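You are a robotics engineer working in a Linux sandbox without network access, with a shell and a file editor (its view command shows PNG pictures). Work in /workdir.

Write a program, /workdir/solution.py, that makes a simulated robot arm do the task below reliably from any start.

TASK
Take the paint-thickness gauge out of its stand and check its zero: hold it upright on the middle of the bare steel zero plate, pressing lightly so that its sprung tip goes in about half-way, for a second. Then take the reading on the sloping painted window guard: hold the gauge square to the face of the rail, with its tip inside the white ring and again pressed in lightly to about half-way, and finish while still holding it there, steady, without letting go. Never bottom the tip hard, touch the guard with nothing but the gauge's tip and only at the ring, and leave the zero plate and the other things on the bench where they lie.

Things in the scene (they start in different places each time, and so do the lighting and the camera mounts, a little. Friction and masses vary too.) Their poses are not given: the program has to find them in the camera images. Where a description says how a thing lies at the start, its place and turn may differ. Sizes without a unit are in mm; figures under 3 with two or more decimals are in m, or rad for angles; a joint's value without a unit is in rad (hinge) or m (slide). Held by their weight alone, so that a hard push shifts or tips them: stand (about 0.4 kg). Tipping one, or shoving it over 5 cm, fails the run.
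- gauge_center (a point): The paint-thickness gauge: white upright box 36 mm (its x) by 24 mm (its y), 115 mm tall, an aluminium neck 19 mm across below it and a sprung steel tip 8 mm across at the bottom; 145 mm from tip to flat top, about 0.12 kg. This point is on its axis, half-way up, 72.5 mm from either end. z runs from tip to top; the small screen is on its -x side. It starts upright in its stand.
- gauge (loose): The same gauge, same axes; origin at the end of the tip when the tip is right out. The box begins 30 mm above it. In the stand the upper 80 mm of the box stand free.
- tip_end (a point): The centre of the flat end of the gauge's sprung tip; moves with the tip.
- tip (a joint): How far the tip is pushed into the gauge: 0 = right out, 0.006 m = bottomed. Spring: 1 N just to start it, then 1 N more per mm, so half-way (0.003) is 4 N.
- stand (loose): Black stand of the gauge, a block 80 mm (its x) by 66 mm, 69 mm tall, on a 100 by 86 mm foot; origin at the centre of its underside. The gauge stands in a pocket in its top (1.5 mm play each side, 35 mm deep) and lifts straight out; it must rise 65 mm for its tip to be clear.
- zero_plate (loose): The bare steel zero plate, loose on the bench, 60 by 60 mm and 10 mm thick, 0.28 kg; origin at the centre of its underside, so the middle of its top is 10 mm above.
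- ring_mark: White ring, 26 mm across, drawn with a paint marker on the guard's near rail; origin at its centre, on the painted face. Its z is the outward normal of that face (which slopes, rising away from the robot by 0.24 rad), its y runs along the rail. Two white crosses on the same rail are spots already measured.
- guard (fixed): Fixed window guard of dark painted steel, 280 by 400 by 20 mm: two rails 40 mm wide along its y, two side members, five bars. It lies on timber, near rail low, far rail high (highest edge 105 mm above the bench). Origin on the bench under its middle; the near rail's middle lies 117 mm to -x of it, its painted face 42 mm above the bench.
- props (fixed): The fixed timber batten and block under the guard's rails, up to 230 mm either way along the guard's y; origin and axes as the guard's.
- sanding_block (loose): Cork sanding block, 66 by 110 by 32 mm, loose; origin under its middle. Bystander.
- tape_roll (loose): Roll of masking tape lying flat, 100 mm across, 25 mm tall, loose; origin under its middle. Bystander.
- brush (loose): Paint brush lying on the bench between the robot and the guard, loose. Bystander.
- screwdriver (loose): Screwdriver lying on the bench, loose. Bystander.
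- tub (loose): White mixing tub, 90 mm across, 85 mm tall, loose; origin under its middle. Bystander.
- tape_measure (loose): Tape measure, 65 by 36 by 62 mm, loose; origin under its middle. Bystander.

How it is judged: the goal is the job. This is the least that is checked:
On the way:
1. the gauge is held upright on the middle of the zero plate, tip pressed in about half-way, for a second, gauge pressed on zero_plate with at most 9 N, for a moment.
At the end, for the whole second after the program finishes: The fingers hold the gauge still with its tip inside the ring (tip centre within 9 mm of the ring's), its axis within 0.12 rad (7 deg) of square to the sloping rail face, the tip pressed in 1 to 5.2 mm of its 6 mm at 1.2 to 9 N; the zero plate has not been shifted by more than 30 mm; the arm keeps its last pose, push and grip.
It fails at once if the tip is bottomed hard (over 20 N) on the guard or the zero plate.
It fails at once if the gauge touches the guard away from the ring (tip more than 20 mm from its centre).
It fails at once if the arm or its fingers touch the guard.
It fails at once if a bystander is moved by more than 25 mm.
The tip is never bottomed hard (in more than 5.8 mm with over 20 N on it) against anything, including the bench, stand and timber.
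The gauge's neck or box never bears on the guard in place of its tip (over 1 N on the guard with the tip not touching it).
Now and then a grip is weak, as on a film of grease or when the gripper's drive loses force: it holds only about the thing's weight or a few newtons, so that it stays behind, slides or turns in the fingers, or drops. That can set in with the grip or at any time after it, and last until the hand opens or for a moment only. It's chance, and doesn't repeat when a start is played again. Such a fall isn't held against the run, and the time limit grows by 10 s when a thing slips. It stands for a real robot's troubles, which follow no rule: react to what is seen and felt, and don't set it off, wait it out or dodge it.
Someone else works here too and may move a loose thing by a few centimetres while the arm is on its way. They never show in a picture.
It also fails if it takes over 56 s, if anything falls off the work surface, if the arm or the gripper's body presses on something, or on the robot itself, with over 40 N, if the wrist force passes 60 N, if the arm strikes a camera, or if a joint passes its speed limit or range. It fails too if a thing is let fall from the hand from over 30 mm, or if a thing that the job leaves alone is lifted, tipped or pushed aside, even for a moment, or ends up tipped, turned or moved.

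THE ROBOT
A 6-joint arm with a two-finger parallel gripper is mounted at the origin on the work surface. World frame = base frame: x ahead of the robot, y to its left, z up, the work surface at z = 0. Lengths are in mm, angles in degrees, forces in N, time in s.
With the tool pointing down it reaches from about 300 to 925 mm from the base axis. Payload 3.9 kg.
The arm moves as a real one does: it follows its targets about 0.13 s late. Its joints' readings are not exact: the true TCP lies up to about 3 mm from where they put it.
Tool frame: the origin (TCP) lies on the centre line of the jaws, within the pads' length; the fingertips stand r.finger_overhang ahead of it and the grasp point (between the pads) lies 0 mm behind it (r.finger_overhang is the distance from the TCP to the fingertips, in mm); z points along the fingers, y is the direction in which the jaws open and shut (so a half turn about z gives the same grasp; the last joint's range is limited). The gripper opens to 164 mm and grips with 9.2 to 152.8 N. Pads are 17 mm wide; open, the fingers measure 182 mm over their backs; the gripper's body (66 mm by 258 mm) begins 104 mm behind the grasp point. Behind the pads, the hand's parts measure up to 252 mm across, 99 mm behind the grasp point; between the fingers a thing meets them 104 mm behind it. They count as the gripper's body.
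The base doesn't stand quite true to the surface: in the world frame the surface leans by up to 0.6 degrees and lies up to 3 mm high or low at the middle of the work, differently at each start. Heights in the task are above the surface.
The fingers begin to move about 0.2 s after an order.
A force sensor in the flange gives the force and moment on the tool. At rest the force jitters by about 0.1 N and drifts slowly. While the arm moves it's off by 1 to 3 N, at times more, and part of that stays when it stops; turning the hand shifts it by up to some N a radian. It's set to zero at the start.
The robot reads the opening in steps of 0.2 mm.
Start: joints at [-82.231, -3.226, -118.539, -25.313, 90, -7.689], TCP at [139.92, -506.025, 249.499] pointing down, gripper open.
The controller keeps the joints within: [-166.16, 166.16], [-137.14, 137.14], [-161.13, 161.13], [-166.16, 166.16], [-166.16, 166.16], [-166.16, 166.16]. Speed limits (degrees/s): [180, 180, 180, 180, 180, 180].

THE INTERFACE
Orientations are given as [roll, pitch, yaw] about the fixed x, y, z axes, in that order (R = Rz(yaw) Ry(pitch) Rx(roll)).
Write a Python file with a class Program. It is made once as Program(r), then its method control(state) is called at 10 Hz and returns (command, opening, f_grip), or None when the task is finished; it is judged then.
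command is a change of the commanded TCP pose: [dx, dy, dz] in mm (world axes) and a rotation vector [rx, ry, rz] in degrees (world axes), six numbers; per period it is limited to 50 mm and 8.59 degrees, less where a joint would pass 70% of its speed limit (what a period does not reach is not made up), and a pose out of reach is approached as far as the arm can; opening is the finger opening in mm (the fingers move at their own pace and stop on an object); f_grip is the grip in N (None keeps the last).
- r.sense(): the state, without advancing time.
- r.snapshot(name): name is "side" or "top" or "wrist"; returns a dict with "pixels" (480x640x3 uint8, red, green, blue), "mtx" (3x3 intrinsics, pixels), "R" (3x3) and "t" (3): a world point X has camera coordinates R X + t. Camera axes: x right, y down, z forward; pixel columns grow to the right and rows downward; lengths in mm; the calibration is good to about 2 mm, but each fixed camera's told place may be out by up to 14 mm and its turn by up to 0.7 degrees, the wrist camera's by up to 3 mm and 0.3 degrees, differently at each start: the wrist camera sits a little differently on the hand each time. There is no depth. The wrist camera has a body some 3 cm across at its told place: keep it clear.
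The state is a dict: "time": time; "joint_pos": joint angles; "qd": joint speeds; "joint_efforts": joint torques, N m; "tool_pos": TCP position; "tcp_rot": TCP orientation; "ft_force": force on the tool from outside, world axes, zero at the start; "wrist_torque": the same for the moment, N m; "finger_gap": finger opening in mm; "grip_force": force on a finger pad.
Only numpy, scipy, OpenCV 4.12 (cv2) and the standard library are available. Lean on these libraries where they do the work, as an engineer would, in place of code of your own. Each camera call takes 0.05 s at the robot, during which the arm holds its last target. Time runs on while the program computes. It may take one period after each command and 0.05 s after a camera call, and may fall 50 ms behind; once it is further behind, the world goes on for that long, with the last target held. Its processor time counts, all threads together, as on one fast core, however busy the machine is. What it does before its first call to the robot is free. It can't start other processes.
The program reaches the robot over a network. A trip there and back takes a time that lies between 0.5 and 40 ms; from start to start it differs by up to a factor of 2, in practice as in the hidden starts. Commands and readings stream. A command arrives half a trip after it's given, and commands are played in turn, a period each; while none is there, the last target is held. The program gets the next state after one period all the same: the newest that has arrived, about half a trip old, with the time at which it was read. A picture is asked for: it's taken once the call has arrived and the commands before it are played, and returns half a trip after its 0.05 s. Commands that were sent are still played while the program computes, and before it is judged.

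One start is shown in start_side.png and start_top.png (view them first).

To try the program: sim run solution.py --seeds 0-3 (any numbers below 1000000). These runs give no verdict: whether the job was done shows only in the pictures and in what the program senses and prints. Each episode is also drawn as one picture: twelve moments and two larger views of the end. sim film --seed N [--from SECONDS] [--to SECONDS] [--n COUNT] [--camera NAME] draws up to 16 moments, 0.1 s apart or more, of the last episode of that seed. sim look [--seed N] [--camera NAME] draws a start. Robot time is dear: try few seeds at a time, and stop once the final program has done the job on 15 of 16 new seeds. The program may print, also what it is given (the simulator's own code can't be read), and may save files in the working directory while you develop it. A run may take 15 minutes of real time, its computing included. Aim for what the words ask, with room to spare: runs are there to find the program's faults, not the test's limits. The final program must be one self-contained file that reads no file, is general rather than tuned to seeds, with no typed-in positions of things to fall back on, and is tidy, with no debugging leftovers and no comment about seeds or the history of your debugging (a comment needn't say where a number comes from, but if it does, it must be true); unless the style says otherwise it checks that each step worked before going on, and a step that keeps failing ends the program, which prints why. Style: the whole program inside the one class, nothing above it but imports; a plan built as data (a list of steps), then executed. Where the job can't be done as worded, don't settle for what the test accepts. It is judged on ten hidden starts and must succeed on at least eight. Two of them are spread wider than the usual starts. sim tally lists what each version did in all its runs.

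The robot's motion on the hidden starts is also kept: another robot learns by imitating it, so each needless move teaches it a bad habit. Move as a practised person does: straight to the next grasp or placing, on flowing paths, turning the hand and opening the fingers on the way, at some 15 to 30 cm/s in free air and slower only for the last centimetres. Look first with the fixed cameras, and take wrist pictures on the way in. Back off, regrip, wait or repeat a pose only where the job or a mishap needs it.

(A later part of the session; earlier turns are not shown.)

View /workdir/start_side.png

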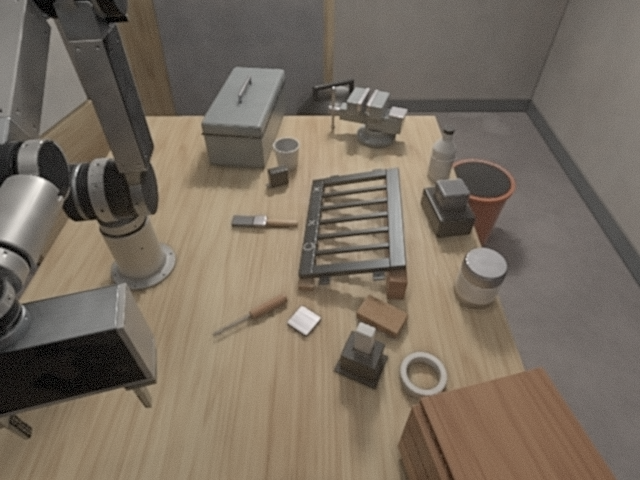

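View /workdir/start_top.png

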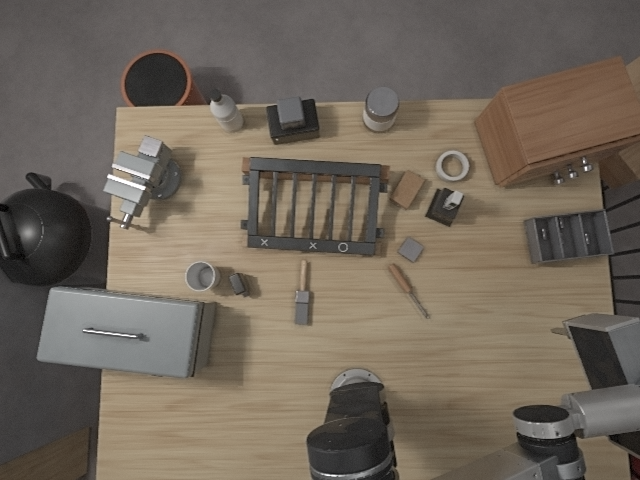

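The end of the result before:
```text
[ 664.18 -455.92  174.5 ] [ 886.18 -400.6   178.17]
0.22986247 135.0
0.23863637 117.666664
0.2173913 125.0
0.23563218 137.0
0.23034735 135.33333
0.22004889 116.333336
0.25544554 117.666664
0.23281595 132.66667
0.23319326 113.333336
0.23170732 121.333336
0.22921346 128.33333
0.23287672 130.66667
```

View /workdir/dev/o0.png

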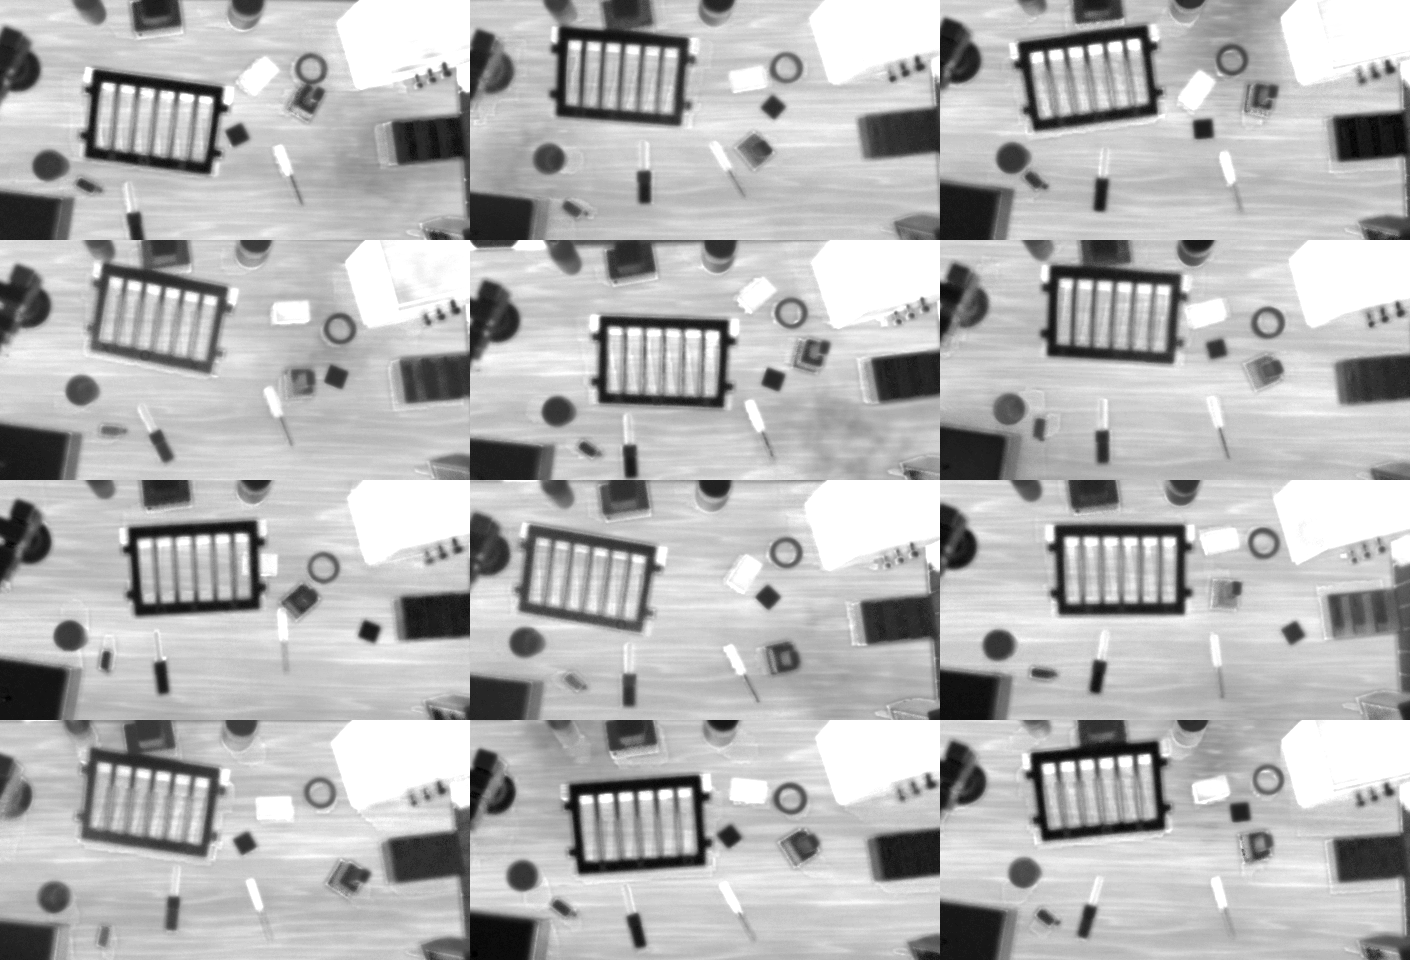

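```bash
cd /workdir; cat > dev/vis.py <<'E'
import cv2,numpy as np
from scipy.spatial.transform import Rotation
class V:
    RAIL_Z,SLOPE=42.,0.24
    @staticmethod
    def rz(yaw): return Rotation.from_euler('z',yaw,degrees=True).as_matrix()
    @staticmethod
    def project(cam,points):
        p=(np.asarray(points,float)@cam['R'].T+cam['t'])@cam['mtx'].T
        return p[...,:2]/p[...,2:]
    @staticmethod
    def box(sx,sy,z0,z1):
        return np.array([[i*sx/2,j*sy/2,z] for z in (z0,z1) for i,j in ((1,1),(-1,1),(-1,-1),(1,-1))])
    def develop(s,cam):
        f=cv2.GaussianBlur(cam['pixels'],(0,0),0.8).astype(np.float32)
        lum=(f[...,0]+f[...,1]+f[...,2])/3
        warm=(f[...,0]-f[...,2])/(lum+25)
        wood=(warm[::6,::6]>0.12)&(lum[::6,::6]>50)
        cam['lum']=lum/float(np.median(lum[::6,::6][wood]))
        cam['warm']=warm/float(np.median(warm[::6,::6][wood]))
        cam['dark']=np.clip((0.68-cam['lum'])/0.25,0,1)
        cam['grey']=np.clip((0.8-cam['warm'])/0.4,0,1)
        cam.setdefault('seen',np.ones_like(lum))
        return cam
    @staticmethod
    def plan(cam,centre,half,step):
        corner=np.array(centre,float)-[half*step,half*step,0]
        return cam['mtx']@np.column_stack([cam['R'][:,0]*step,cam['R'][:,1]*step,cam['R']@corner+cam['t']])
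    def view(s,cam,name,centre,half,step):
        return cv2.warpPerspective(cam[name],s.plan(cam,centre,half,step),(2*half+1,)*2,flags=cv2.INTER_LINEAR|cv2.WARP_INVERSE_MAP)
    def shade(s,cam,points,centre,half,step):
        H=np.linalg.inv(s.plan(cam,centre,half,step))
        q=cv2.perspectiveTransform(s.project(cam,points)[None],H)[0]
        m=np.zeros((2*half+1,)*2,np.uint8)
        cv2.fillConvexPoly(m,cv2.convexHull(np.round(q*16).astype(np.int32)),1,shift=4)
        return m
    def template(s,cam,kind,centre,yaw,half,step):
        foot=np.array([centre[0],centre[1],0.]);R=s.rz(yaw)
        shape=lambda *b: s.shade(cam,s.box(*b)@R.T+foot,centre,half,step)
        if kind=='plate':
            top=shape(58,58,10,10); rim=shape(80,80,10,10)-top
            return [('grey',top,1.),('grey',rim,-1.),('dark',top,-0.4)]
        gauge=shape(34,22,69,149); black=(shape(98,84,0,6)|shape(78,64,0,69))&(1-gauge)
        rim=(shape(124,110,0,6)|shape(104,90,0,69))&(1-gauge)&(1-black)
        return [('dark',black,1.),('dark',rim,-.7),('dark',gauge,-.3),('grey',shape(34,22,149,149),0.3)]
    def match(s,cam,kind,guess,reach,yaws,step):
        z,size={'plate':(10,60),'stand':(69,130)}[kind]
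        centre=np.array([guess[0],guess[1],z]);half=int(size/step);n=int(reach/step)
        seen=s.view(cam,'seen',centre,half+n,step)
        maps={k:(s.view(cam,k,centre,half+n,step)-0.5)*seen for k in('dark','grey')}
        best=(-9,)
        for yaw in yaws:
            k={'dark':0,'grey':0}
            parts=s.template(cam,kind,centre,yaw,half,step)
            for name,m,w in parts: k[name]=k[name]+m*np.float32(w/max(m.sum(),1))
            sc=sum(cv2.matchTemplate(maps[a],k[a].astype('f4'),cv2.TM_CCORR) for a in k)*2/sum(abs(p[2]) for p in parts)
            _,v,_,(i,j)=cv2.minMaxLoc(sc)
            if v>best[0]: best=(v,centre[:2]+(np.array([i,j])-n)*step,yaw)
        return best
    def candidates(s,cam,kind,count=3):
        step,half=5.,120; centre=np.array([550.,0,10 if kind=='plate' else 35])
        inner,outer=(28,(48,62)) if kind=='plate' else (48,(80,100))
        m=s.view(cam,'grey' if kind=='plate' else 'dark',centre,half,step)
        r=np.hypot(*np.mgrid[-20:21,-20:21])*step
        a,b=r<inner,(r>outer[0])&(r<outer[1])
        sc=cv2.filter2D(m,-1,(a/a.sum()-b/b.sum()).astype('f4'))
        Y,X=np.mgrid[-half:half+1,-half:half+1]*step;X=X+550
        d=np.hypot(X,Y); sc[(d<300)|(d>925)|(X<150)]=-1
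        out=[]
        for _ in range(count):
            _,v,_,(i,j)=cv2.minMaxLoc(sc);out.append((X[j,i],Y[j,i]));cv2.circle(sc,(i,j),14,-1.,-1)
        return out
    def find_ring(s,cam):
        step,half=2.,260; centre=np.array([550.,100,42])
        lum=s.view(cam,'lum',centre,half,step); grey=s.view(cam,'grey',centre,half,step)
        r=np.hypot(*np.mgrid[-9:10,-9:10])*step
        t=np.exp(-((r-11.5)/3)**2/2).astype('f4')
        sc=cv2.copyMakeBorder(cv2.matchTemplate(lum,t,cv2.TM_CCOEFF_NORMED),9,9,9,9,0)
        sc*=cv2.blur(grey,(15,15))
        _,v,_,(i,j)=cv2.minMaxLoc(sc)
        p=centre+np.array([i-half,j-half,0])*step
        cv2.circle(sc,(i,j),10,0.,-1)
        return v,sc.max(),p
if __name__=='__main__':
    import pickle,glob,time
    cv2.setNumThreads(1);np.set_printoptions(precision=0,suppress=True)
    v=V()
    for f in sorted(glob.glob('data/start_*')):
        d=pickle.load(open(f,'rb'));t=time.time();c=v.develop(d['top']);c2=v.develop(d['side']);o=''
        for kind,yaws in(('stand',range(-90,90,15)),('plate',range(0,90,15))):
            r=sorted([v.match(c,kind,g,24,yaws,3.) for g in v.candidates(c,kind)],key=lambda a:-a[0])
            q=[v.match(c2,kind,a[1],45,yaws,3.) for a in r[:2]]
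            o+='%s %.2f/%.2f %s %d side %.2f/%.2f %s %d| '%(kind,r[0][0],r[1][0],r[0][1],r[0][2],q[0][0],q[1][0],q[0][1]-r[0][1],q[0][2])
        print(o,'%.2f %.2f %s'%v.find_ring(c),'%.2f'%(time.time()-t))
E
python3 dev/vis.py
```

```text
stand 0.89/0.52 [ 453. -357.] 15 side 0.77/0.44 [  9. -30.] 15| plate 0.85/0.64 [ 475. -112.] 15 side 0.86/0.63 [ 12. -33.] 0|  0.78 0.59 [470. 242.  42.] 0.15
stand 0.81/0.52 [ 526. -203.] 15 side 0.67/0.47 [-12.  -3.] 15| plate 0.86/0.52 [ 390. -297.] 75 side 0.87/0.47 [-9. -3.] 75|  0.85 0.53 [516.  72.  42.] 0.14
stand 0.86/0.47 [ 413. -236.] -30 side 0.79/0.27 [0. 6.] -30| plate 0.86/0.43 [ 545. -180.] 15 side 0.86/0.20 [0. 6.] 15|  0.79 0.59 [542. 434.  42.] 0.14
stand 0.76/0.59 [ 588. -336.] 45 side 0.62/0.49 [3. 6.] 60| plate 0.63/0.53 [231. 156.] 30 side 0.60/0.29 [12.  6.] 15|  0.88 0.60 [460.  38.  42.] 0.15
stand 0.88/0.49 [ 566. -281.] 15 side 0.76/0.40 [ 3. -6.] 15| plate 0.84/0.52 [ 415. -337.] 45 side 0.88/0.20 [ 3. -6.] 45|  0.84 0.56 [542. 236.  42.] 0.14
stand 0.80/0.34 [ 405. -178.] 15 side 0.57/0.30 [ 6. -9.] 15| plate 0.86/0.54 [ 585. -327.] 60 side 0.89/0.41 [ 9. -9.] 75|  0.83 0.61 [568. 342.  42.] 0.14
stand 0.86/0.27 [ 506. -434.] 15 side 0.79/0.08 [ 3. 15.] 15| plate 0.87/0.52 [ 530. -245.] 75 side 0.88/0.25 [ 9. 15.] 75|  0.85 0.62 [500. 332.  42.] 0.14
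stand 0.80/0.55 [ 448. -204.] -60 side 0.81/0.43 [-6.  6.] -60| plate 0.87/0.39 [ 600. -403.] 75 side 0.89/0.19 [-9.  9.] 75|  0.86 0.60 [478. 312.  42.] 0.15
stand 0.79/0.29 [ 380. -302.] -45 side 0.71/0.32 [-3. -9.] -45| plate 0.84/0.59 [433. -95.] 45 side 0.87/0.57 [-3. -9.] 60|  0.83 0.56 [430. 192.  42.] 0.14
stand 0.85/0.49 [ 491. -148.] 15 side 0.40/0.26 [-21.  -3.] 15| plate 0.81/0.43 [ 425. -380.] 60 side 0.89/0.29 [-18.   0.] 60|  0.67 0.54 [480. 374.  42.] 0.14
stand 0.78/0.31 [ 401. -292.] 0 side 0.28/0.42 [18.  0.] 0| plate 0.81/0.53 [ 433. -437.] 60 side 0.88/0.43 [18. -3.] 60|  0.86 0.60 [406. 138.  42.] 0.13
stand 0.77/0.47 [ 498. -174.] -15 side 0.26/0.43 [ 0. 18.] -15| plate 0.86/0.43 [ 503. -400.] 60 side 0.90/0.17 [ 0. 12.] 60|  0.72 0.59 [554. 200.  42.] 0.15
stand 0.62/0.30 [ 599. -276.] -30 side 0.74/0.58 [-9. -3.] -30| plate 0.84/0.63 [495. -62.] 30 side 0.87/0.63 [-12.   0.] 30|  0.91 0.56 [410. 232.  42.] 0.14
stand 0.73/0.57 [ 445. -201.] 45 side 0.59/0.44 [-18.  -6.] 45| plate 0.88/0.48 [ 585. -265.] 45 side 0.87/0.40 [-18.  -9.] 45|  0.77 0.59 [570. 354.  42.] 0.14
stand 0.60/0.35 [ 593. -314.] -15 side 0.67/0.29 [ -3. -21.] 0| plate 0.83/0.64 [ 495. -140.] 0 side 0.87/0.61 [  0. -21.] 0|  0.89 0.61 [520. 188.  42.] 0.14
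stand 0.56/0.32 [864. 172.] -90 side 0.60/0.34 [  6. -15.] 15| plate 0.72/0.54 [ 485. -357.] 75 side 0.89/0.55 [-6. -6.] 75|  0.86 0.57 [538. 254.  42.] 0.14
stand 0.60/0.26 [ 550. -383.] -15 side 0.80/0.26 [15.  3.] -15| plate 0.82/0.63 [ 475. -270.] 75 side 0.87/0.66 [15.  6.] 60|  0.85 0.56 [416. 104.  42.] 0.14
stand 0.80/0.38 [ 485. -296.] 30 side 0.65/0.08 [  9. -21.] 30| plate 0.86/0.49 [ 558. -155.] 15 side 0.87/0.36 [  6. -18.] 15|  0.90 0.55 [522.  60.  42.] 0.14
stand 0.81/0.34 [ 523. -237.] -45 side 0.77/0.08 [-3.  6.] -45| plate 0.87/0.53 [ 435. -455.] 75 side 0.89/0.33 [-6.  0.] 75|  0.80 0.55 [486. 200.  42.] 0.14
stand 0.46/0.29 [866. 231.] 45 side 0.51/0.31 [-9. 36.] 75| plate 0.90/0.61 [ 570. -255.] 45 side 0.87/0.64 [ -3. -15.] 45|  0.75 0.52 [476. 212.  42.] 0.13
stand 0.73/0.33 [ 546. -244.] 0 side 0.86/0.29 [3. 3.] 0| plate 0.88/0.52 [ 423. -473.] 30 side 0.91/0.17 [ 6. 12.] 30|  0.86 0.58 [494. -60.  42.] 0.14
stand 0.80/0.32 [ 432. -412.] -30 side 0.78/0.31 [-21. -15.] -30| plate 0.88/0.61 [550. -95.] 30 side 0.88/0.55 [-21. -21.] 30|  0.81 0.63 [530.  84.  42.] 0.14
stand 0.89/0.61 [ 503. -334.] 30 side 0.48/0.35 [0. 9.] 30| plate 0.81/0.52 [ 545. -122.] 45 side 0.84/0.17 [-3. 12.] 45|  0.87 0.70 [464.  12.  42.] 0.15
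stand 0.73/0.35 [ 505. -319.] 15 side 0.77/0.31 [-6.  3.] 15| plate 0.73/0.60 [ 623. -278.] 0 side 0.87/0.55 [-12.   6.] 15|  0.85 0.59 [552. 156.  42.] 0.14
```

```bash
cd /workdir; python3 - <<'E'
s=open('dev/vis.py').read()
a=s.index("        wood=(warm"); b=s.index("        cam.setdefault")
s=s[:a]+'''        l,w=lum[4::8,4::8],warm[4::8,4::8]
        tint=float(np.median(w[(w>0.12)&(l>50)]))
        wood=((abs(w/tint-1)<0.3)&(l>60)).astype(np.float32)
        level=(cv2.GaussianBlur(l*wood,(0,0),4)+0.02*np.median(l[wood>0]))/(cv2.GaussianBlur(wood,(0,0),4)+0.02)
        cam['lum']=lum/cv2.resize(level.astype(np.float32),lum.shape[::-1])
        cam['warm']=warm/tint
        cam['grey']=np.clip((0.8-cam['warm'])/0.4,0,1)
        cam['dark']=np.clip((0.68+0.12*cam['grey']-cam['lum'])/0.25,0,1)
'''+s[b:]
s=s.replace("('dark',top,-0.4)","('dark',top,-0.3)").replace("count=3","count=4")
open('dev/vis.py','w').write(s)
E
python3 dev/vis.py
```

```text
stand 0.88/0.55 [ 453. -357.] 15 side 0.76/0.47 [  9. -30.] 15| plate 0.84/0.59 [ 475. -112.] 15 side 0.85/0.59 [ 12. -33.] 0|  0.80 0.59 [470. 242.  42.] 0.18
stand 0.87/0.55 [ 526. -203.] 15 side 0.79/0.36 [-12.  -3.] 15| plate 0.85/0.48 [ 390. -297.] 75 side 0.87/0.44 [-9. -3.] 75|  0.85 0.53 [516.  72.  42.] 0.16
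stand 0.87/0.52 [ 413. -236.] -30 side 0.82/0.39 [0. 6.] -30| plate 0.84/0.44 [ 545. -180.] 15 side 0.85/0.42 [0. 6.] 15|  0.79 0.59 [542. 434.  42.] 0.16
stand 0.82/0.56 [ 588. -336.] 45 side 0.71/0.48 [3. 6.] 60| plate 0.59/0.47 [231. 156.] 30 side 0.57/0.47 [12.  6.] 15|  0.88 0.60 [460.  38.  42.] 0.16
stand 0.88/0.55 [ 566. -281.] 15 side 0.81/0.33 [ 3. -3.] 15| plate 0.83/0.49 [ 415. -337.] 45 side 0.88/0.23 [ 3. -6.] 45|  0.85 0.55 [542. 236.  42.] 0.17
stand 0.83/0.46 [ 405. -178.] 15 side 0.76/0.43 [ 6. -9.] 15| plate 0.85/0.59 [ 585. -327.] 60 side 0.88/0.56 [ 9. -9.] 75|  0.84 0.63 [568. 342.  42.] 0.18
stand 0.84/0.28 [ 506. -434.] 15 side 0.80/0.07 [ 3. 15.] 15| plate 0.86/0.50 [ 530. -245.] 75 side 0.87/0.22 [ 9. 15.] 75|  0.85 0.61 [500. 332.  42.] 0.17
stand 0.81/0.55 [ 448. -204.] -60 side 0.82/0.43 [-6.  6.] -60| plate 0.86/0.46 [ 600. -403.] 75 side 0.89/0.42 [-9.  9.] 75|  0.85 0.59 [478. 312.  42.] 0.17
stand 0.79/0.35 [ 380. -302.] -45 side 0.78/0.32 [-3. -9.] -45| plate 0.83/0.59 [433. -95.] 45 side 0.86/0.54 [-3. -9.] 60|  0.83 0.58 [430. 192.  42.] 0.16
stand 0.87/0.55 [ 491. -148.] 15 side 0.62/0.36 [-21.  -3.] 15| plate 0.80/0.43 [ 425. -380.] 60 side 0.88/0.42 [-18.   0.] 60|  0.68 0.55 [480. 374.  42.] 0.18
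stand 0.78/0.43 [ 401. -291.] 0 side 0.49/0.07 [18.  0.] -15| plate 0.80/0.58 [ 433. -437.] 60 side 0.88/0.52 [18. -3.] 60|  0.87 0.59 [406. 138.  42.] 0.17
stand 0.85/0.51 [ 498. -174.] -15 side 0.21/0.51 [ 0. 18.] -15| plate 0.86/0.49 [ 503. -400.] 60 side 0.89/0.26 [ 0. 12.] 60|  0.75 0.59 [554. 200.  42.] 0.16
stand 0.69/0.33 [ 599. -275.] -30 side 0.87/0.34 [-9. -3.] -30| plate 0.84/0.58 [495. -62.] 30 side 0.87/0.56 [-12.   0.] 30|  0.91 0.55 [410. 232.  42.] 0.16
stand 0.84/0.56 [ 445. -201.] 45 side 0.64/0.46 [-18.  -6.] 45| plate 0.88/0.60 [ 585. -265.] 45 side 0.87/0.63 [-18.  -9.] 45|  0.76 0.58 [570. 354.  42.] 0.15
stand 0.73/0.39 [ 592. -314.] -15 side 0.76/0.27 [  0. -18.] 0| plate 0.83/0.59 [ 495. -140.] 0 side 0.86/0.57 [  0. -21.] 0|  0.89 0.61 [520. 188.  42.] 0.17
stand 0.62/0.60 [ 459. -237.] 0 side 0.80/0.64 [ 0. -6.] 0| plate 0.71/0.61 [ 485. -357.] 75 side 0.89/0.62 [-6. -6.] 75|  0.86 0.57 [538. 254.  42.] 0.17
stand 0.74/0.39 [ 551. -382.] -15 side 0.88/0.33 [15.  3.] -15| plate 0.81/0.60 [ 475. -270.] 75 side 0.86/0.62 [15.  6.] 60|  0.86 0.57 [416. 104.  42.] 0.17
stand 0.84/0.48 [ 485. -296.] 30 side 0.75/0.47 [  9. -21.] 30| plate 0.86/0.52 [ 558. -155.] 15 side 0.87/0.43 [  6. -18.] 15|  0.90 0.55 [522.  60.  42.] 0.18
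stand 0.82/0.35 [ 523. -237.] -45 side 0.78/0.08 [-3.  6.] -45| plate 0.85/0.50 [ 435. -455.] 75 side 0.88/0.31 [-6.  0.] 75|  0.81 0.58 [486. 200.  42.] 0.17
stand 0.61/0.50 [ 375. -285.] 15 side 0.81/0.52 [ -6. -24.] 15| plate 0.89/0.57 [ 570. -255.] 45 side 0.86/0.59 [ -3. -15.] 45|  0.76 0.54 [476. 212.  42.] 0.17
stand 0.74/0.33 [ 545. -244.] -15 side 0.87/0.29 [3. 3.] 0| plate 0.87/0.54 [ 423. -473.] 30 side 0.90/0.50 [ 6. 12.] 30|  0.86 0.58 [494. -60.  42.] 0.18
stand 0.83/0.38 [ 429. -412.] -30 side 0.77/0.03 [-18. -15.] -30| plate 0.88/0.57 [550. -95.] 30 side 0.88/0.49 [-21. -21.] 30|  0.80 0.63 [530.  84.  42.] 0.16
stand 0.89/0.55 [ 503. -334.] 30 side 0.66/0.45 [0. 9.] 30| plate 0.80/0.47 [ 545. -122.] 45 side 0.84/0.13 [-3. 12.] 45|  0.86 0.70 [464.  12.  42.] 0.16
stand 0.76/0.37 [ 505. -319.] 15 side 0.79/0.28 [-6.  3.] 15| plate 0.71/0.55 [ 623. -278.] 0 side 0.86/0.48 [-12.   6.] 15|  0.85 0.59 [552. 156.  42.] 0.16
```

```bash
cd /workdir; mkdir -p logs; cat > dev/probe.py <<'E'
import sys,pickle,time
sys.path.insert(0,'/workdir/dev')
E
sed '/^if __name__/,$d' dev/vis.py >> dev/probe.py; cat >> dev/probe.py <<'E'
class Program(V):
    def __init__(s,r):
        s.r=r;s.log=[];s.pics=[];s.st=r.sense();s.pos=np.array(s.st['tool_pos']);s.rot=Rotation.from_euler('xyz',s.st['tcp_rot'],degrees=True);s.g=s.run();s.op=80
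    def move(s,p,rot,T,look=4):
        p0,r0=s.pos.copy(),s.rot;w=(rot*r0.inv()).as_rotvec();n=int(T*10)
        for k in range(1,n+1):
            u=k/n;u=u*u*(3-2*u);q=p0+(p-p0)*u;rr=Rotation.from_rotvec(w*u)*r0
            c=np.r_[q-s.pos,(rr*s.rot.inv()).as_rotvec(degrees=True)];s.pos=q;s.rot=rr
            if k%look==0: s.pics.append((s.st,s.r.snapshot('wrist'),s.r.sense()))
            yield c
    def run(s):
        c=s.develop(s.r.snapshot('top'))
        best=lambda kind,yaws:max([s.match(c,kind,g,24,yaws,3.) for g in s.candidates(c,kind)],key=lambda a:a[0])
        st=best('stand',range(-90,90,15));pl=best('plate',range(0,90,15));ring=s.find_ring(c)[2]
        s.info=(st,pl,ring);print(s.info)
        R=Rotation.from_euler('xyz',[180,0,st[2]],degrees=True)
        yield from s.move(np.r_[st[1],185],R,2.0)
        yield from s.move(s.pos,R,.6,6)
        s.op=24
        yield from s.move(np.r_[pl[1],185],R,1.2)
        yield from s.move(np.r_[pl[1],165],R,1.2,12)
        R=Rotation.from_euler('xyz',[180,-13.75,0],degrees=True)
        yield from s.move(ring-R.apply([0,0,150]),R,2.4)
        yield from s.move(s.pos,R,.6,6)
        pickle.dump((s.info,s.log,s.pics),open('/workdir/logs/p_%d.pkl'%st[1][0],'wb'))
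    def control(s,st):
        s.st=st;s.log.append((st,s.pos.copy()))
        c=next(s.g,None)
        return None if c is None else (c,s.op,40)
E
sim run dev/probe.py --seeds 0-1; ls logs; python3 - <<'E'
import pickle,glob,numpy as np,cv2
np.set_printoptions(precision=2,suppress=True,linewidth=200)
fs=sorted(glob.glob('/workdir/logs/p_*'))
info,log,pics=pickle.load(open(fs[0],'rb'))
for st,p in log: print('%.3f'%st['time'],st['tool_pos'],st['tool_pos']-p,st['ft_force'],st['finger_gap'])
for k,f in enumerate(fs):
  info,log,pics=pickle.load(open(f,'rb'))
  ims=[p[1]['pixels'] for p in pics];print(len(ims))
  ims=[ims[i] for i in (1,2,3,5,7,9,13,14,16)]
  cv2.imwrite(f'/workdir/dev/o{k}.png',np.vstack([np.hstack(ims[i*3:i*3+3]) for i in range(3)])[...,::-1])
E
```

View /workdir/dev/o0.png

```text
seed 0: ran (10.49 s, 0.09 s of it while the program computed)
  peaks (forces smoothed over 0.04 s; joint_speed as a share of its limit): {'wrist_N': 4.25, 'joint_speed': 0.24}
  printed:
    ((0.8684042692184448, array([ 526., -203.]), 15), (0.8534132242202759, array([ 390., -297.]), 75), array([516.,  72.,  42.]))
seed 1: ran (10.35 s, 0.07 s of it while the program computed)
  peaks (forces smoothed over 0.04 s; joint_speed as a share of its limit): {'wrist_N': 3.24, 'joint_speed': 0.22}
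  printed:
    ((0.8817756772041321, array([ 453., -357.]), 15), (0.8405071496963501, array([ 475., -112.]), 15), array([470., 242.,  42.]))
seed 0 drawn, picture: /workdir/pics/film_26_0.png
seed 1 drawn, picture: /workdir/pics/film_26_1.png
2 run
p_453.pkl
p_526.pkl
0.000 [ 139.87 -505.62  248.89] [0. 0. 0.] [0. 0. 0.] 164.052
0.225 [ 140.03 -505.56  248.87] [-2.11 -1.02  0.45] [-0.48 -0.33 -0.17] 164.052
0.325 [ 142.18 -504.86  248.64] [-6.45 -3.4   1.54] [-0.52  0.03  0.55] 164.052
0.425 [ 147.93 -502.2   247.51] [-10.96  -5.6    2.5 ] [-0.89  0.21  0.55] 154.938
0.583 [ 159.54 -496.74  245.33] [-12.89  -6.57   3.09] [-0.81  0.6   0.39] 131.936
0.683 [ 170.77 -491.57  243.18] [-18.03  -9.18   4.27] [-0.38  0.63 -0.44] 117.17999999999999
0.783 [ 186.04 -484.36  240.16] [-21.47 -10.84   5.07] [ 0.05  0.89 -0.51] 102.207
0.883 [ 204.03 -475.98  237.07] [-24.07 -12.24   6.18] [0.27 1.27 0.11] 87.45100000000001
1.033 [ 228.16 -464.39  232.27] [-21.93 -11.08   5.87] [-0.43  0.61  1.37] 80.29
1.133 [ 246.66 -455.86  228.62] [-26.37 -13.44   6.9 ] [0.12 2.13 0.17] 80.073
1.233 [ 268.47 -445.52  224.11] [-27.97 -14.21   7.17] [ 1.11  3.2  -0.13] 80.073
1.333 [ 291.42 -434.67  219.44] [-28.42 -14.47   7.27] [2.48 3.32 0.76] 80.073
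1.492 [ 319.64 -420.16  212.82] [-23.14 -10.85   5.33] [0.41 4.16 0.45] 80.073
1.592 [ 338.32 -411.07  208.65] [-26.46 -12.19   5.65] [ 0.88  5.8  -0.59] 80.073
1.692 [ 359.36 -401.08  204.35] [-26.   -11.97   5.55] [1.81 5.32 0.04] 80.073
1.792 [ 379.86 -391.29  200.14] [-24.22 -11.07   5.16] [0.86 7.08 0.34] 80.073
1.942 [ 402.63 -380.12  195.31] [-17.81  -7.66   3.67] [1.94 7.22 0.09] 80.073
2.042 [ 416.45 -373.66  192.61] [-17.53  -7.63   3.73] [0.81 7.32 0.24] 80.073
2.142 [ 429.75 -367.29  189.85] [-14.49  -6.13   3.06] [ 1.62  8.75 -0.37] 80.073
2.242 [ 440.47 -362.14  187.63] [-10.26  -4.07   2.16] [ 2.6   8.46 -0.22] 80.073
2.400 [ 449.6  -358.3   186.05] [-3.4  -1.3   1.05] [1.27 7.98 0.36] 80.073
2.500 [ 451.94 -357.53  185.71] [-1.06 -0.53  0.71] [ 1.11  8.14 -0.18] 80.073
2.600 [ 452.68 -357.36  185.61] [-0.32 -0.36  0.61] [ 0.81  7.98 -0.44] 80.073
2.700 [ 452.86 -357.39  185.59] [-0.14 -0.39  0.59] [ 0.59  8.15 -0.01] 80.073
2.800 [ 452.95 -357.41  185.58] [-0.05 -0.41  0.58] [ 0.63  8.11 -0.21] 80.073
2.900 [ 453.02 -357.44  185.65] [ 0.02 -0.44  0.65] [ 0.6   8.09 -0.42] 80.073
3.050 [ 453.08 -357.41  185.66] [ 0.08 -0.41  0.66] [ 0.63  8.07 -0.15] 80.073
3.150 [ 453.4  -356.98  185.67] [-0.03 -4.8   0.67] [ 1.08  7.37 -0.3 ] 80.073
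3.250 [ 454.13 -352.63  185.83] [ -0.5  -13.78   0.83] [ 1.79  6.36 -0.62] 80.073
3.350 [ 455.   -340.75  185.65] [ -1.44 -22.03   0.65] [ 0.43  5.34 -0.24] 70.742
3.508 [ 456.99 -318.03  185.74] [ -1.71 -24.55   0.74] [0.32 5.66 0.14] 47.957
3.608 [ 458.94 -297.42  185.8 ] [ -2.34 -32.58   0.8 ] [ 1.06  6.48 -1.  ] 32.984
3.708 [ 461.46 -270.66  185.8 ] [ -2.54 -36.16   0.8 ] [ 1.46  7.21 -0.4 ] 25.172
3.808 [ 464.22 -241.27  185.87] [ -2.5  -37.11   0.87] [ 1.02  7.28 -0.18] 24.086999999999996
3.958 [ 467.27 -205.22  185.87] [ -2.03 -29.7    0.87] [ 0.25  6.17 -1.03] 24.086999999999996
4.058 [ 469.45 -181.35  185.87] [ -2.11 -31.06   0.87] [ 1.75  7.84 -0.17] 24.086999999999996
4.158 [ 471.68 -156.92  185.91] [ -1.69 -26.78   0.91] [1.52 8.37 0.31] 24.086999999999996
4.258 [ 473.55 -136.34  186.06] [ -1.02 -19.52   1.06] [1.58 8.01 0.25] 24.086999999999996
4.417 [ 474.92 -118.63  186.01] [-0.08 -6.63  1.01] [1.42 7.66 0.14] 24.086999999999996
4.517 [ 475.15 -114.22  185.77] [ 0.15 -2.22  1.17] [1.68 8.21 0.08] 24.086999999999996
4.617 [ 474.89 -112.72  185.2 ] [-0.11 -0.72  1.68] [ 1.15  7.69 -0.03] 24.086999999999996
4.717 [ 475.   -112.53  184.68] [-0.   -0.53  2.8 ] [1.16 7.82 0.31] 24.086999999999996
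4.817 [ 475.   -112.52  183.09] [-0.   -0.52  3.27] [1.48 8.16 0.4 ] 24.086999999999996
4.917 [ 475.   -112.49  180.98] [ 0.   -0.49  3.51] [1.24 7.74 0.19] 24.086999999999996
5.017 [ 475.01 -112.47  178.63] [ 0.01 -0.47  3.63] [1.31 7.7  0.79] 24.086999999999996
5.117 [ 475.01 -112.45  176.14] [ 0.01 -0.45  3.62] [1.48 8.13 0.86] 24.086999999999996
5.217 [ 475.05 -112.43  173.71] [ 0.05 -0.43  3.52] [1.4  8.44 0.61] 24.086999999999996
5.317 [ 475.04 -112.38  171.33] [ 0.04 -0.38  3.2 ] [1.21 8.12 0.94] 24.086999999999996
5.417 [ 475.02 -112.39  169.23] [ 0.02 -0.39  2.75] [1.42 7.77 0.32] 24.086999999999996
5.517 [ 475.03 -112.42  167.54] [ 0.03 -0.42  2.15] [1.34 7.73 0.68] 24.086999999999996
5.667 [ 475.04 -112.38  166.12] [ 0.04 -0.38  1.12] [0.69 7.8  0.46] 24.086999999999996
5.767 [ 475.03 -112.2   165.79] [ 0.23 -2.    0.68] [0.7 7.7 0.7] 24.086999999999996
5.867 [ 474.62 -110.5   165.26] [ 0.42 -5.47 -0.19] [1.56 7.16 0.01] 24.086999999999996
5.967 [ 474.04 -106.13  165.5 ] [ 0.79 -9.35 -0.48] [ 0.5   6.97 -0.12] 24.086999999999996
6.125 [473.13 -96.78 166.38] [  1.14 -11.    -0.31] [ 1.55  6.74 -0.22] 24.086999999999996
6.225 [472.23 -87.59 167.08] [  1.78 -15.28  -0.46] [1.4  7.5  0.18] 24.086999999999996
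6.325 [470.87 -74.96 167.98] [  2.22 -18.27  -0.56] [ 1.14  6.93 -0.42] 24.086999999999996
6.425 [469.18 -59.97 168.96] [  2.54 -20.75  -0.7 ] [2.17 7.83 0.34] 24.086999999999996
6.575 [466.79 -39.63 170.28] [  2.33 -19.4   -0.61] [0.98 6.35 0.47] 24.086999999999996
6.675 [465.05 -23.7  171.3 ] [  2.91 -23.7   -0.88] [0.96 5.97 0.14] 24.086999999999996
6.775 [462.9   -4.39 172.52] [  3.2  -25.55  -1.02] [0.93 7.33 0.02] 24.086999999999996
6.875 [460.58  16.59 173.85] [  3.37 -26.33  -1.08] [1.66 6.77 0.46] 24.086999999999996
7.033 [457.36  43.05 175.52] [  2.68 -21.95  -0.84] [ 1.62  5.4  -0.13] 24.086999999999996
7.133 [455.39  61.3  176.71] [  3.25 -25.77  -1.06] [0.78 7.23 1.35] 24.086999999999996
7.233 [453.02  82.38 178.13] [  3.38 -26.46  -1.03] [ 1.21  6.36 -0.33] 24.086999999999996
7.333 [450.64 103.98 180.04] [  3.43 -26.02  -0.48] [0.77 6.72 1.06] 24.086999999999996
7.483 [447.46 129.41 181.77] [  2.57 -20.81  -0.05] [1.32 5.77 1.26] 24.086999999999996
7.583 [445.56 146.47 182.91] [  2.86 -22.75  -0.12] [0.91 6.28 0.75] 24.086999999999996
7.683 [442.95 164.75 183.62] [  2.25 -21.93  -0.54] [1.18 5.77 1.66] 24.086999999999996
7.783 [440.21 182.16 184.04] [  1.3  -20.14  -1.11] [0.53 5.86 1.2 ] 24.086999999999996
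7.942 [437.79 201.63 185.29] [  0.43 -14.14  -0.73] [1.65 5.39 1.66] 24.086999999999996
8.042 [436.53 212.71 186.03] [  0.44 -14.08  -0.7 ] [0.27 6.35 0.98] 24.086999999999996
8.142 [435.25 223.58 186.75] [  0.1  -11.46  -0.5 ] [1.14 7.28 1.49] 24.086999999999996
8.242 [434.41 232.19 187.35] [-0.15 -8.02 -0.24] [0.13 7.27 0.83] 24.086999999999996
8.392 [434.12 239.09 187.98] [-0.23 -2.91  0.28] [0.71 6.51 1.2 ] 24.086999999999996
8.492 [434.11 240.89 188.13] [-0.23 -1.11  0.43] [1.01 6.82 1.05] 24.086999999999996
8.592 [434.22 241.4  188.23] [-0.13 -0.6   0.53] [0.74 6.46 1.18] 24.086999999999996
8.692 [434.32 241.49 188.26] [-0.03 -0.51  0.56] [0.46 6.29 1.19] 24.086999999999996
8.792 [434.36 241.5  188.27] [ 0.01 -0.5   0.57] [0.6  6.69 1.23] 24.086999999999996
8.892 [434.4  241.54 188.29] [ 0.05 -0.46  0.58] [0.73 6.16 1.28] 24.086999999999996
9.050 [434.4  241.57 188.32] [ 0.06 -0.43  0.62] [0.51 6.41 1.21] 24.086999999999996
17
17
```

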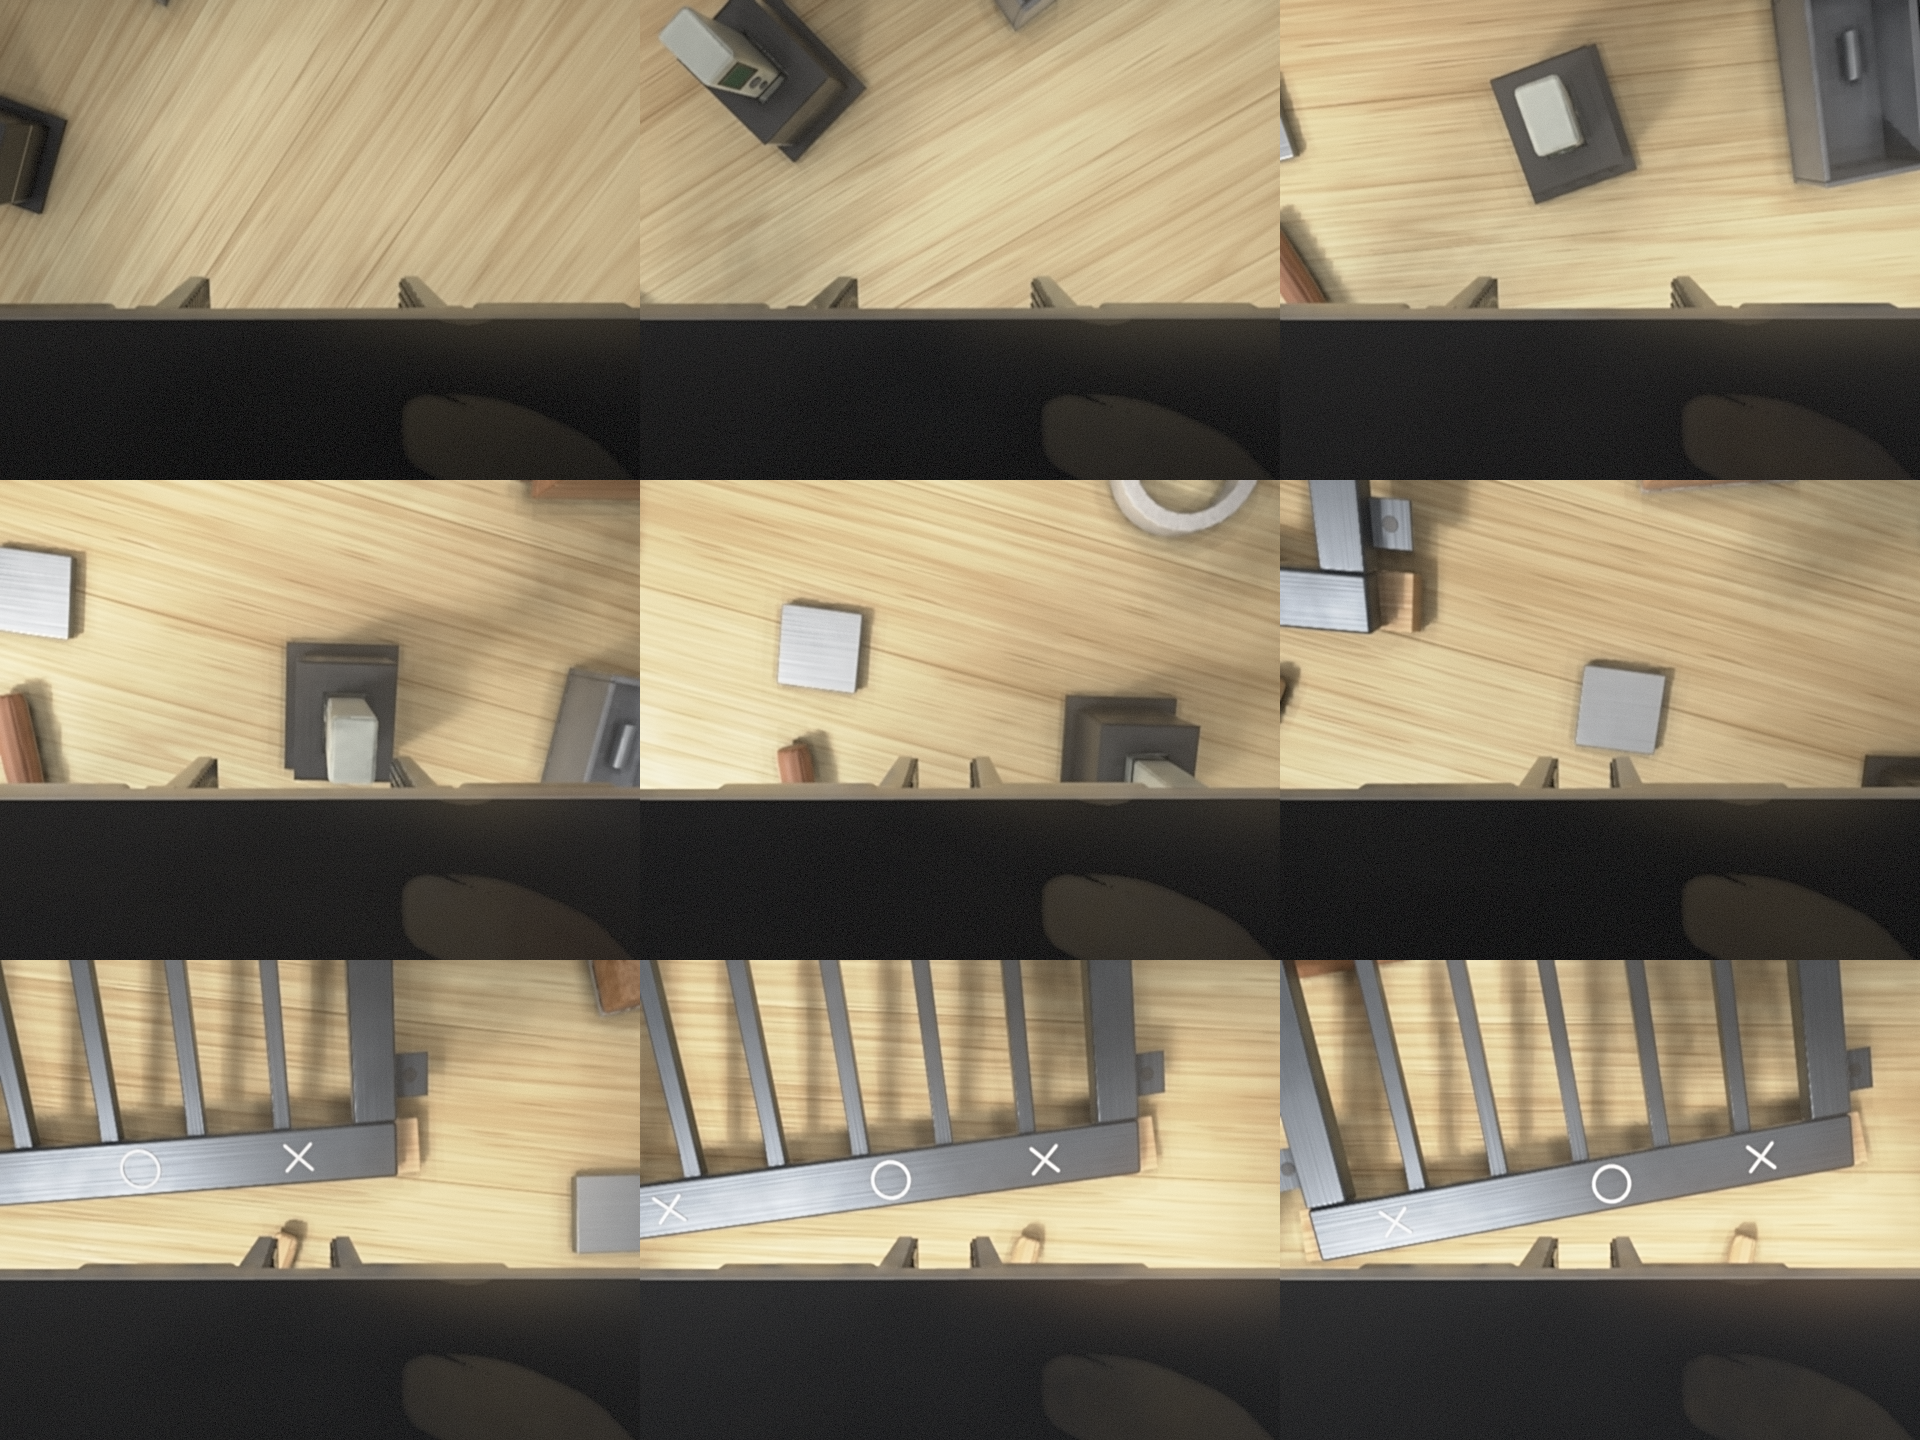

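```bash
cd /workdir; python3 - <<'E'
import pickle,glob,numpy as np,cv2
from scipy.spatial.transform import Rotation as Ro
np.set_printoptions(precision=2,suppress=True,linewidth=200)
fs=sorted(glob.glob('/workdir/logs/p_*'));rows=[]
for k,f in enumerate(fs):
  info,log,pics=pickle.load(open(f,'rb'))
  rows.append(np.hstack([cv2.resize(pics[i][1]['pixels'][130:330,190:430],None,fx=3.5,fy=3.5,interpolation=cv2.INTER_CUBIC) for i in (5,9)]))
  for a,c,b in pics[:8]:
    o=[]
    for s in (a,b):
      R=Ro.from_euler('xyz',s['tcp_rot'],degrees=True).as_matrix();o.append((round(s['time'],3),R.T@(-c['R'].T@c['t']-s['tool_pos'])))
    print(o)
cv2.imwrite('dev/o0.png',np.vstack(rows)[...,::-1])
E
```

View /workdir/dev/o0.png

```text
[(0.425, array([  66.75,    3.5 , -221.93])), (0.483, array([  67.23,   10.4 , -222.86]))]
[(0.883, array([  66.8 ,    4.47, -222.04])), (0.933, array([  64.54,   17.99, -223.9 ]))]
[(1.333, array([  68.05,    2.01, -221.64])), (1.392, array([  59.15,   18.05, -224.46]))]
[(1.792, array([  66.82,    4.46, -221.97])), (1.842, array([  57.25,   12.72, -224.  ]))]
[(2.242, array([  67.62,    4.  , -221.86])), (2.3, array([  62.41,    6.66, -222.79]))]
[(2.9, array([  66.8 ,    4.44, -221.98])), (2.95, array([  66.78,    4.48, -222.05]))]
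[(3.35, array([  67.26,    3.23, -222.02])), (3.408, array([  63.99,   12.26, -222.04]))]
[(3.808, array([  66.82,    4.43, -222.  ])), (3.858, array([  61.77,   18.32, -222.04]))]
[(0.45, array([  66.47,    3.32, -221.89])), (0.508, array([  68.86,   11.98, -223.04]))]
[(0.908, array([  66.65,    1.44, -221.71])), (0.975, array([  66.88,   25.28, -224.33]))]
[(1.375, array([  67.89,    0.96, -221.61])), (1.433, array([  59.32,   24.53, -224.41]))]
[(1.833, array([  68.69,    2.08, -221.64])), (1.9, array([  53.52,   19.41, -224.34]))]
[(2.3, array([  67.91,    3.66, -221.87])), (2.358, array([  60.83,    8.52, -222.85]))]
[(2.958, array([  66.83,    4.42, -222.01])), (3.017, array([  66.8 ,    4.47, -221.97]))]
[(3.417, array([  65.99,    4.74, -221.98])), (3.475, array([  72.12,    2.59, -222.07]))]
[(3.875, array([  65.23,    5.04, -222.  ])), (3.933, array([  76.14,    1.15, -222.07]))]
```

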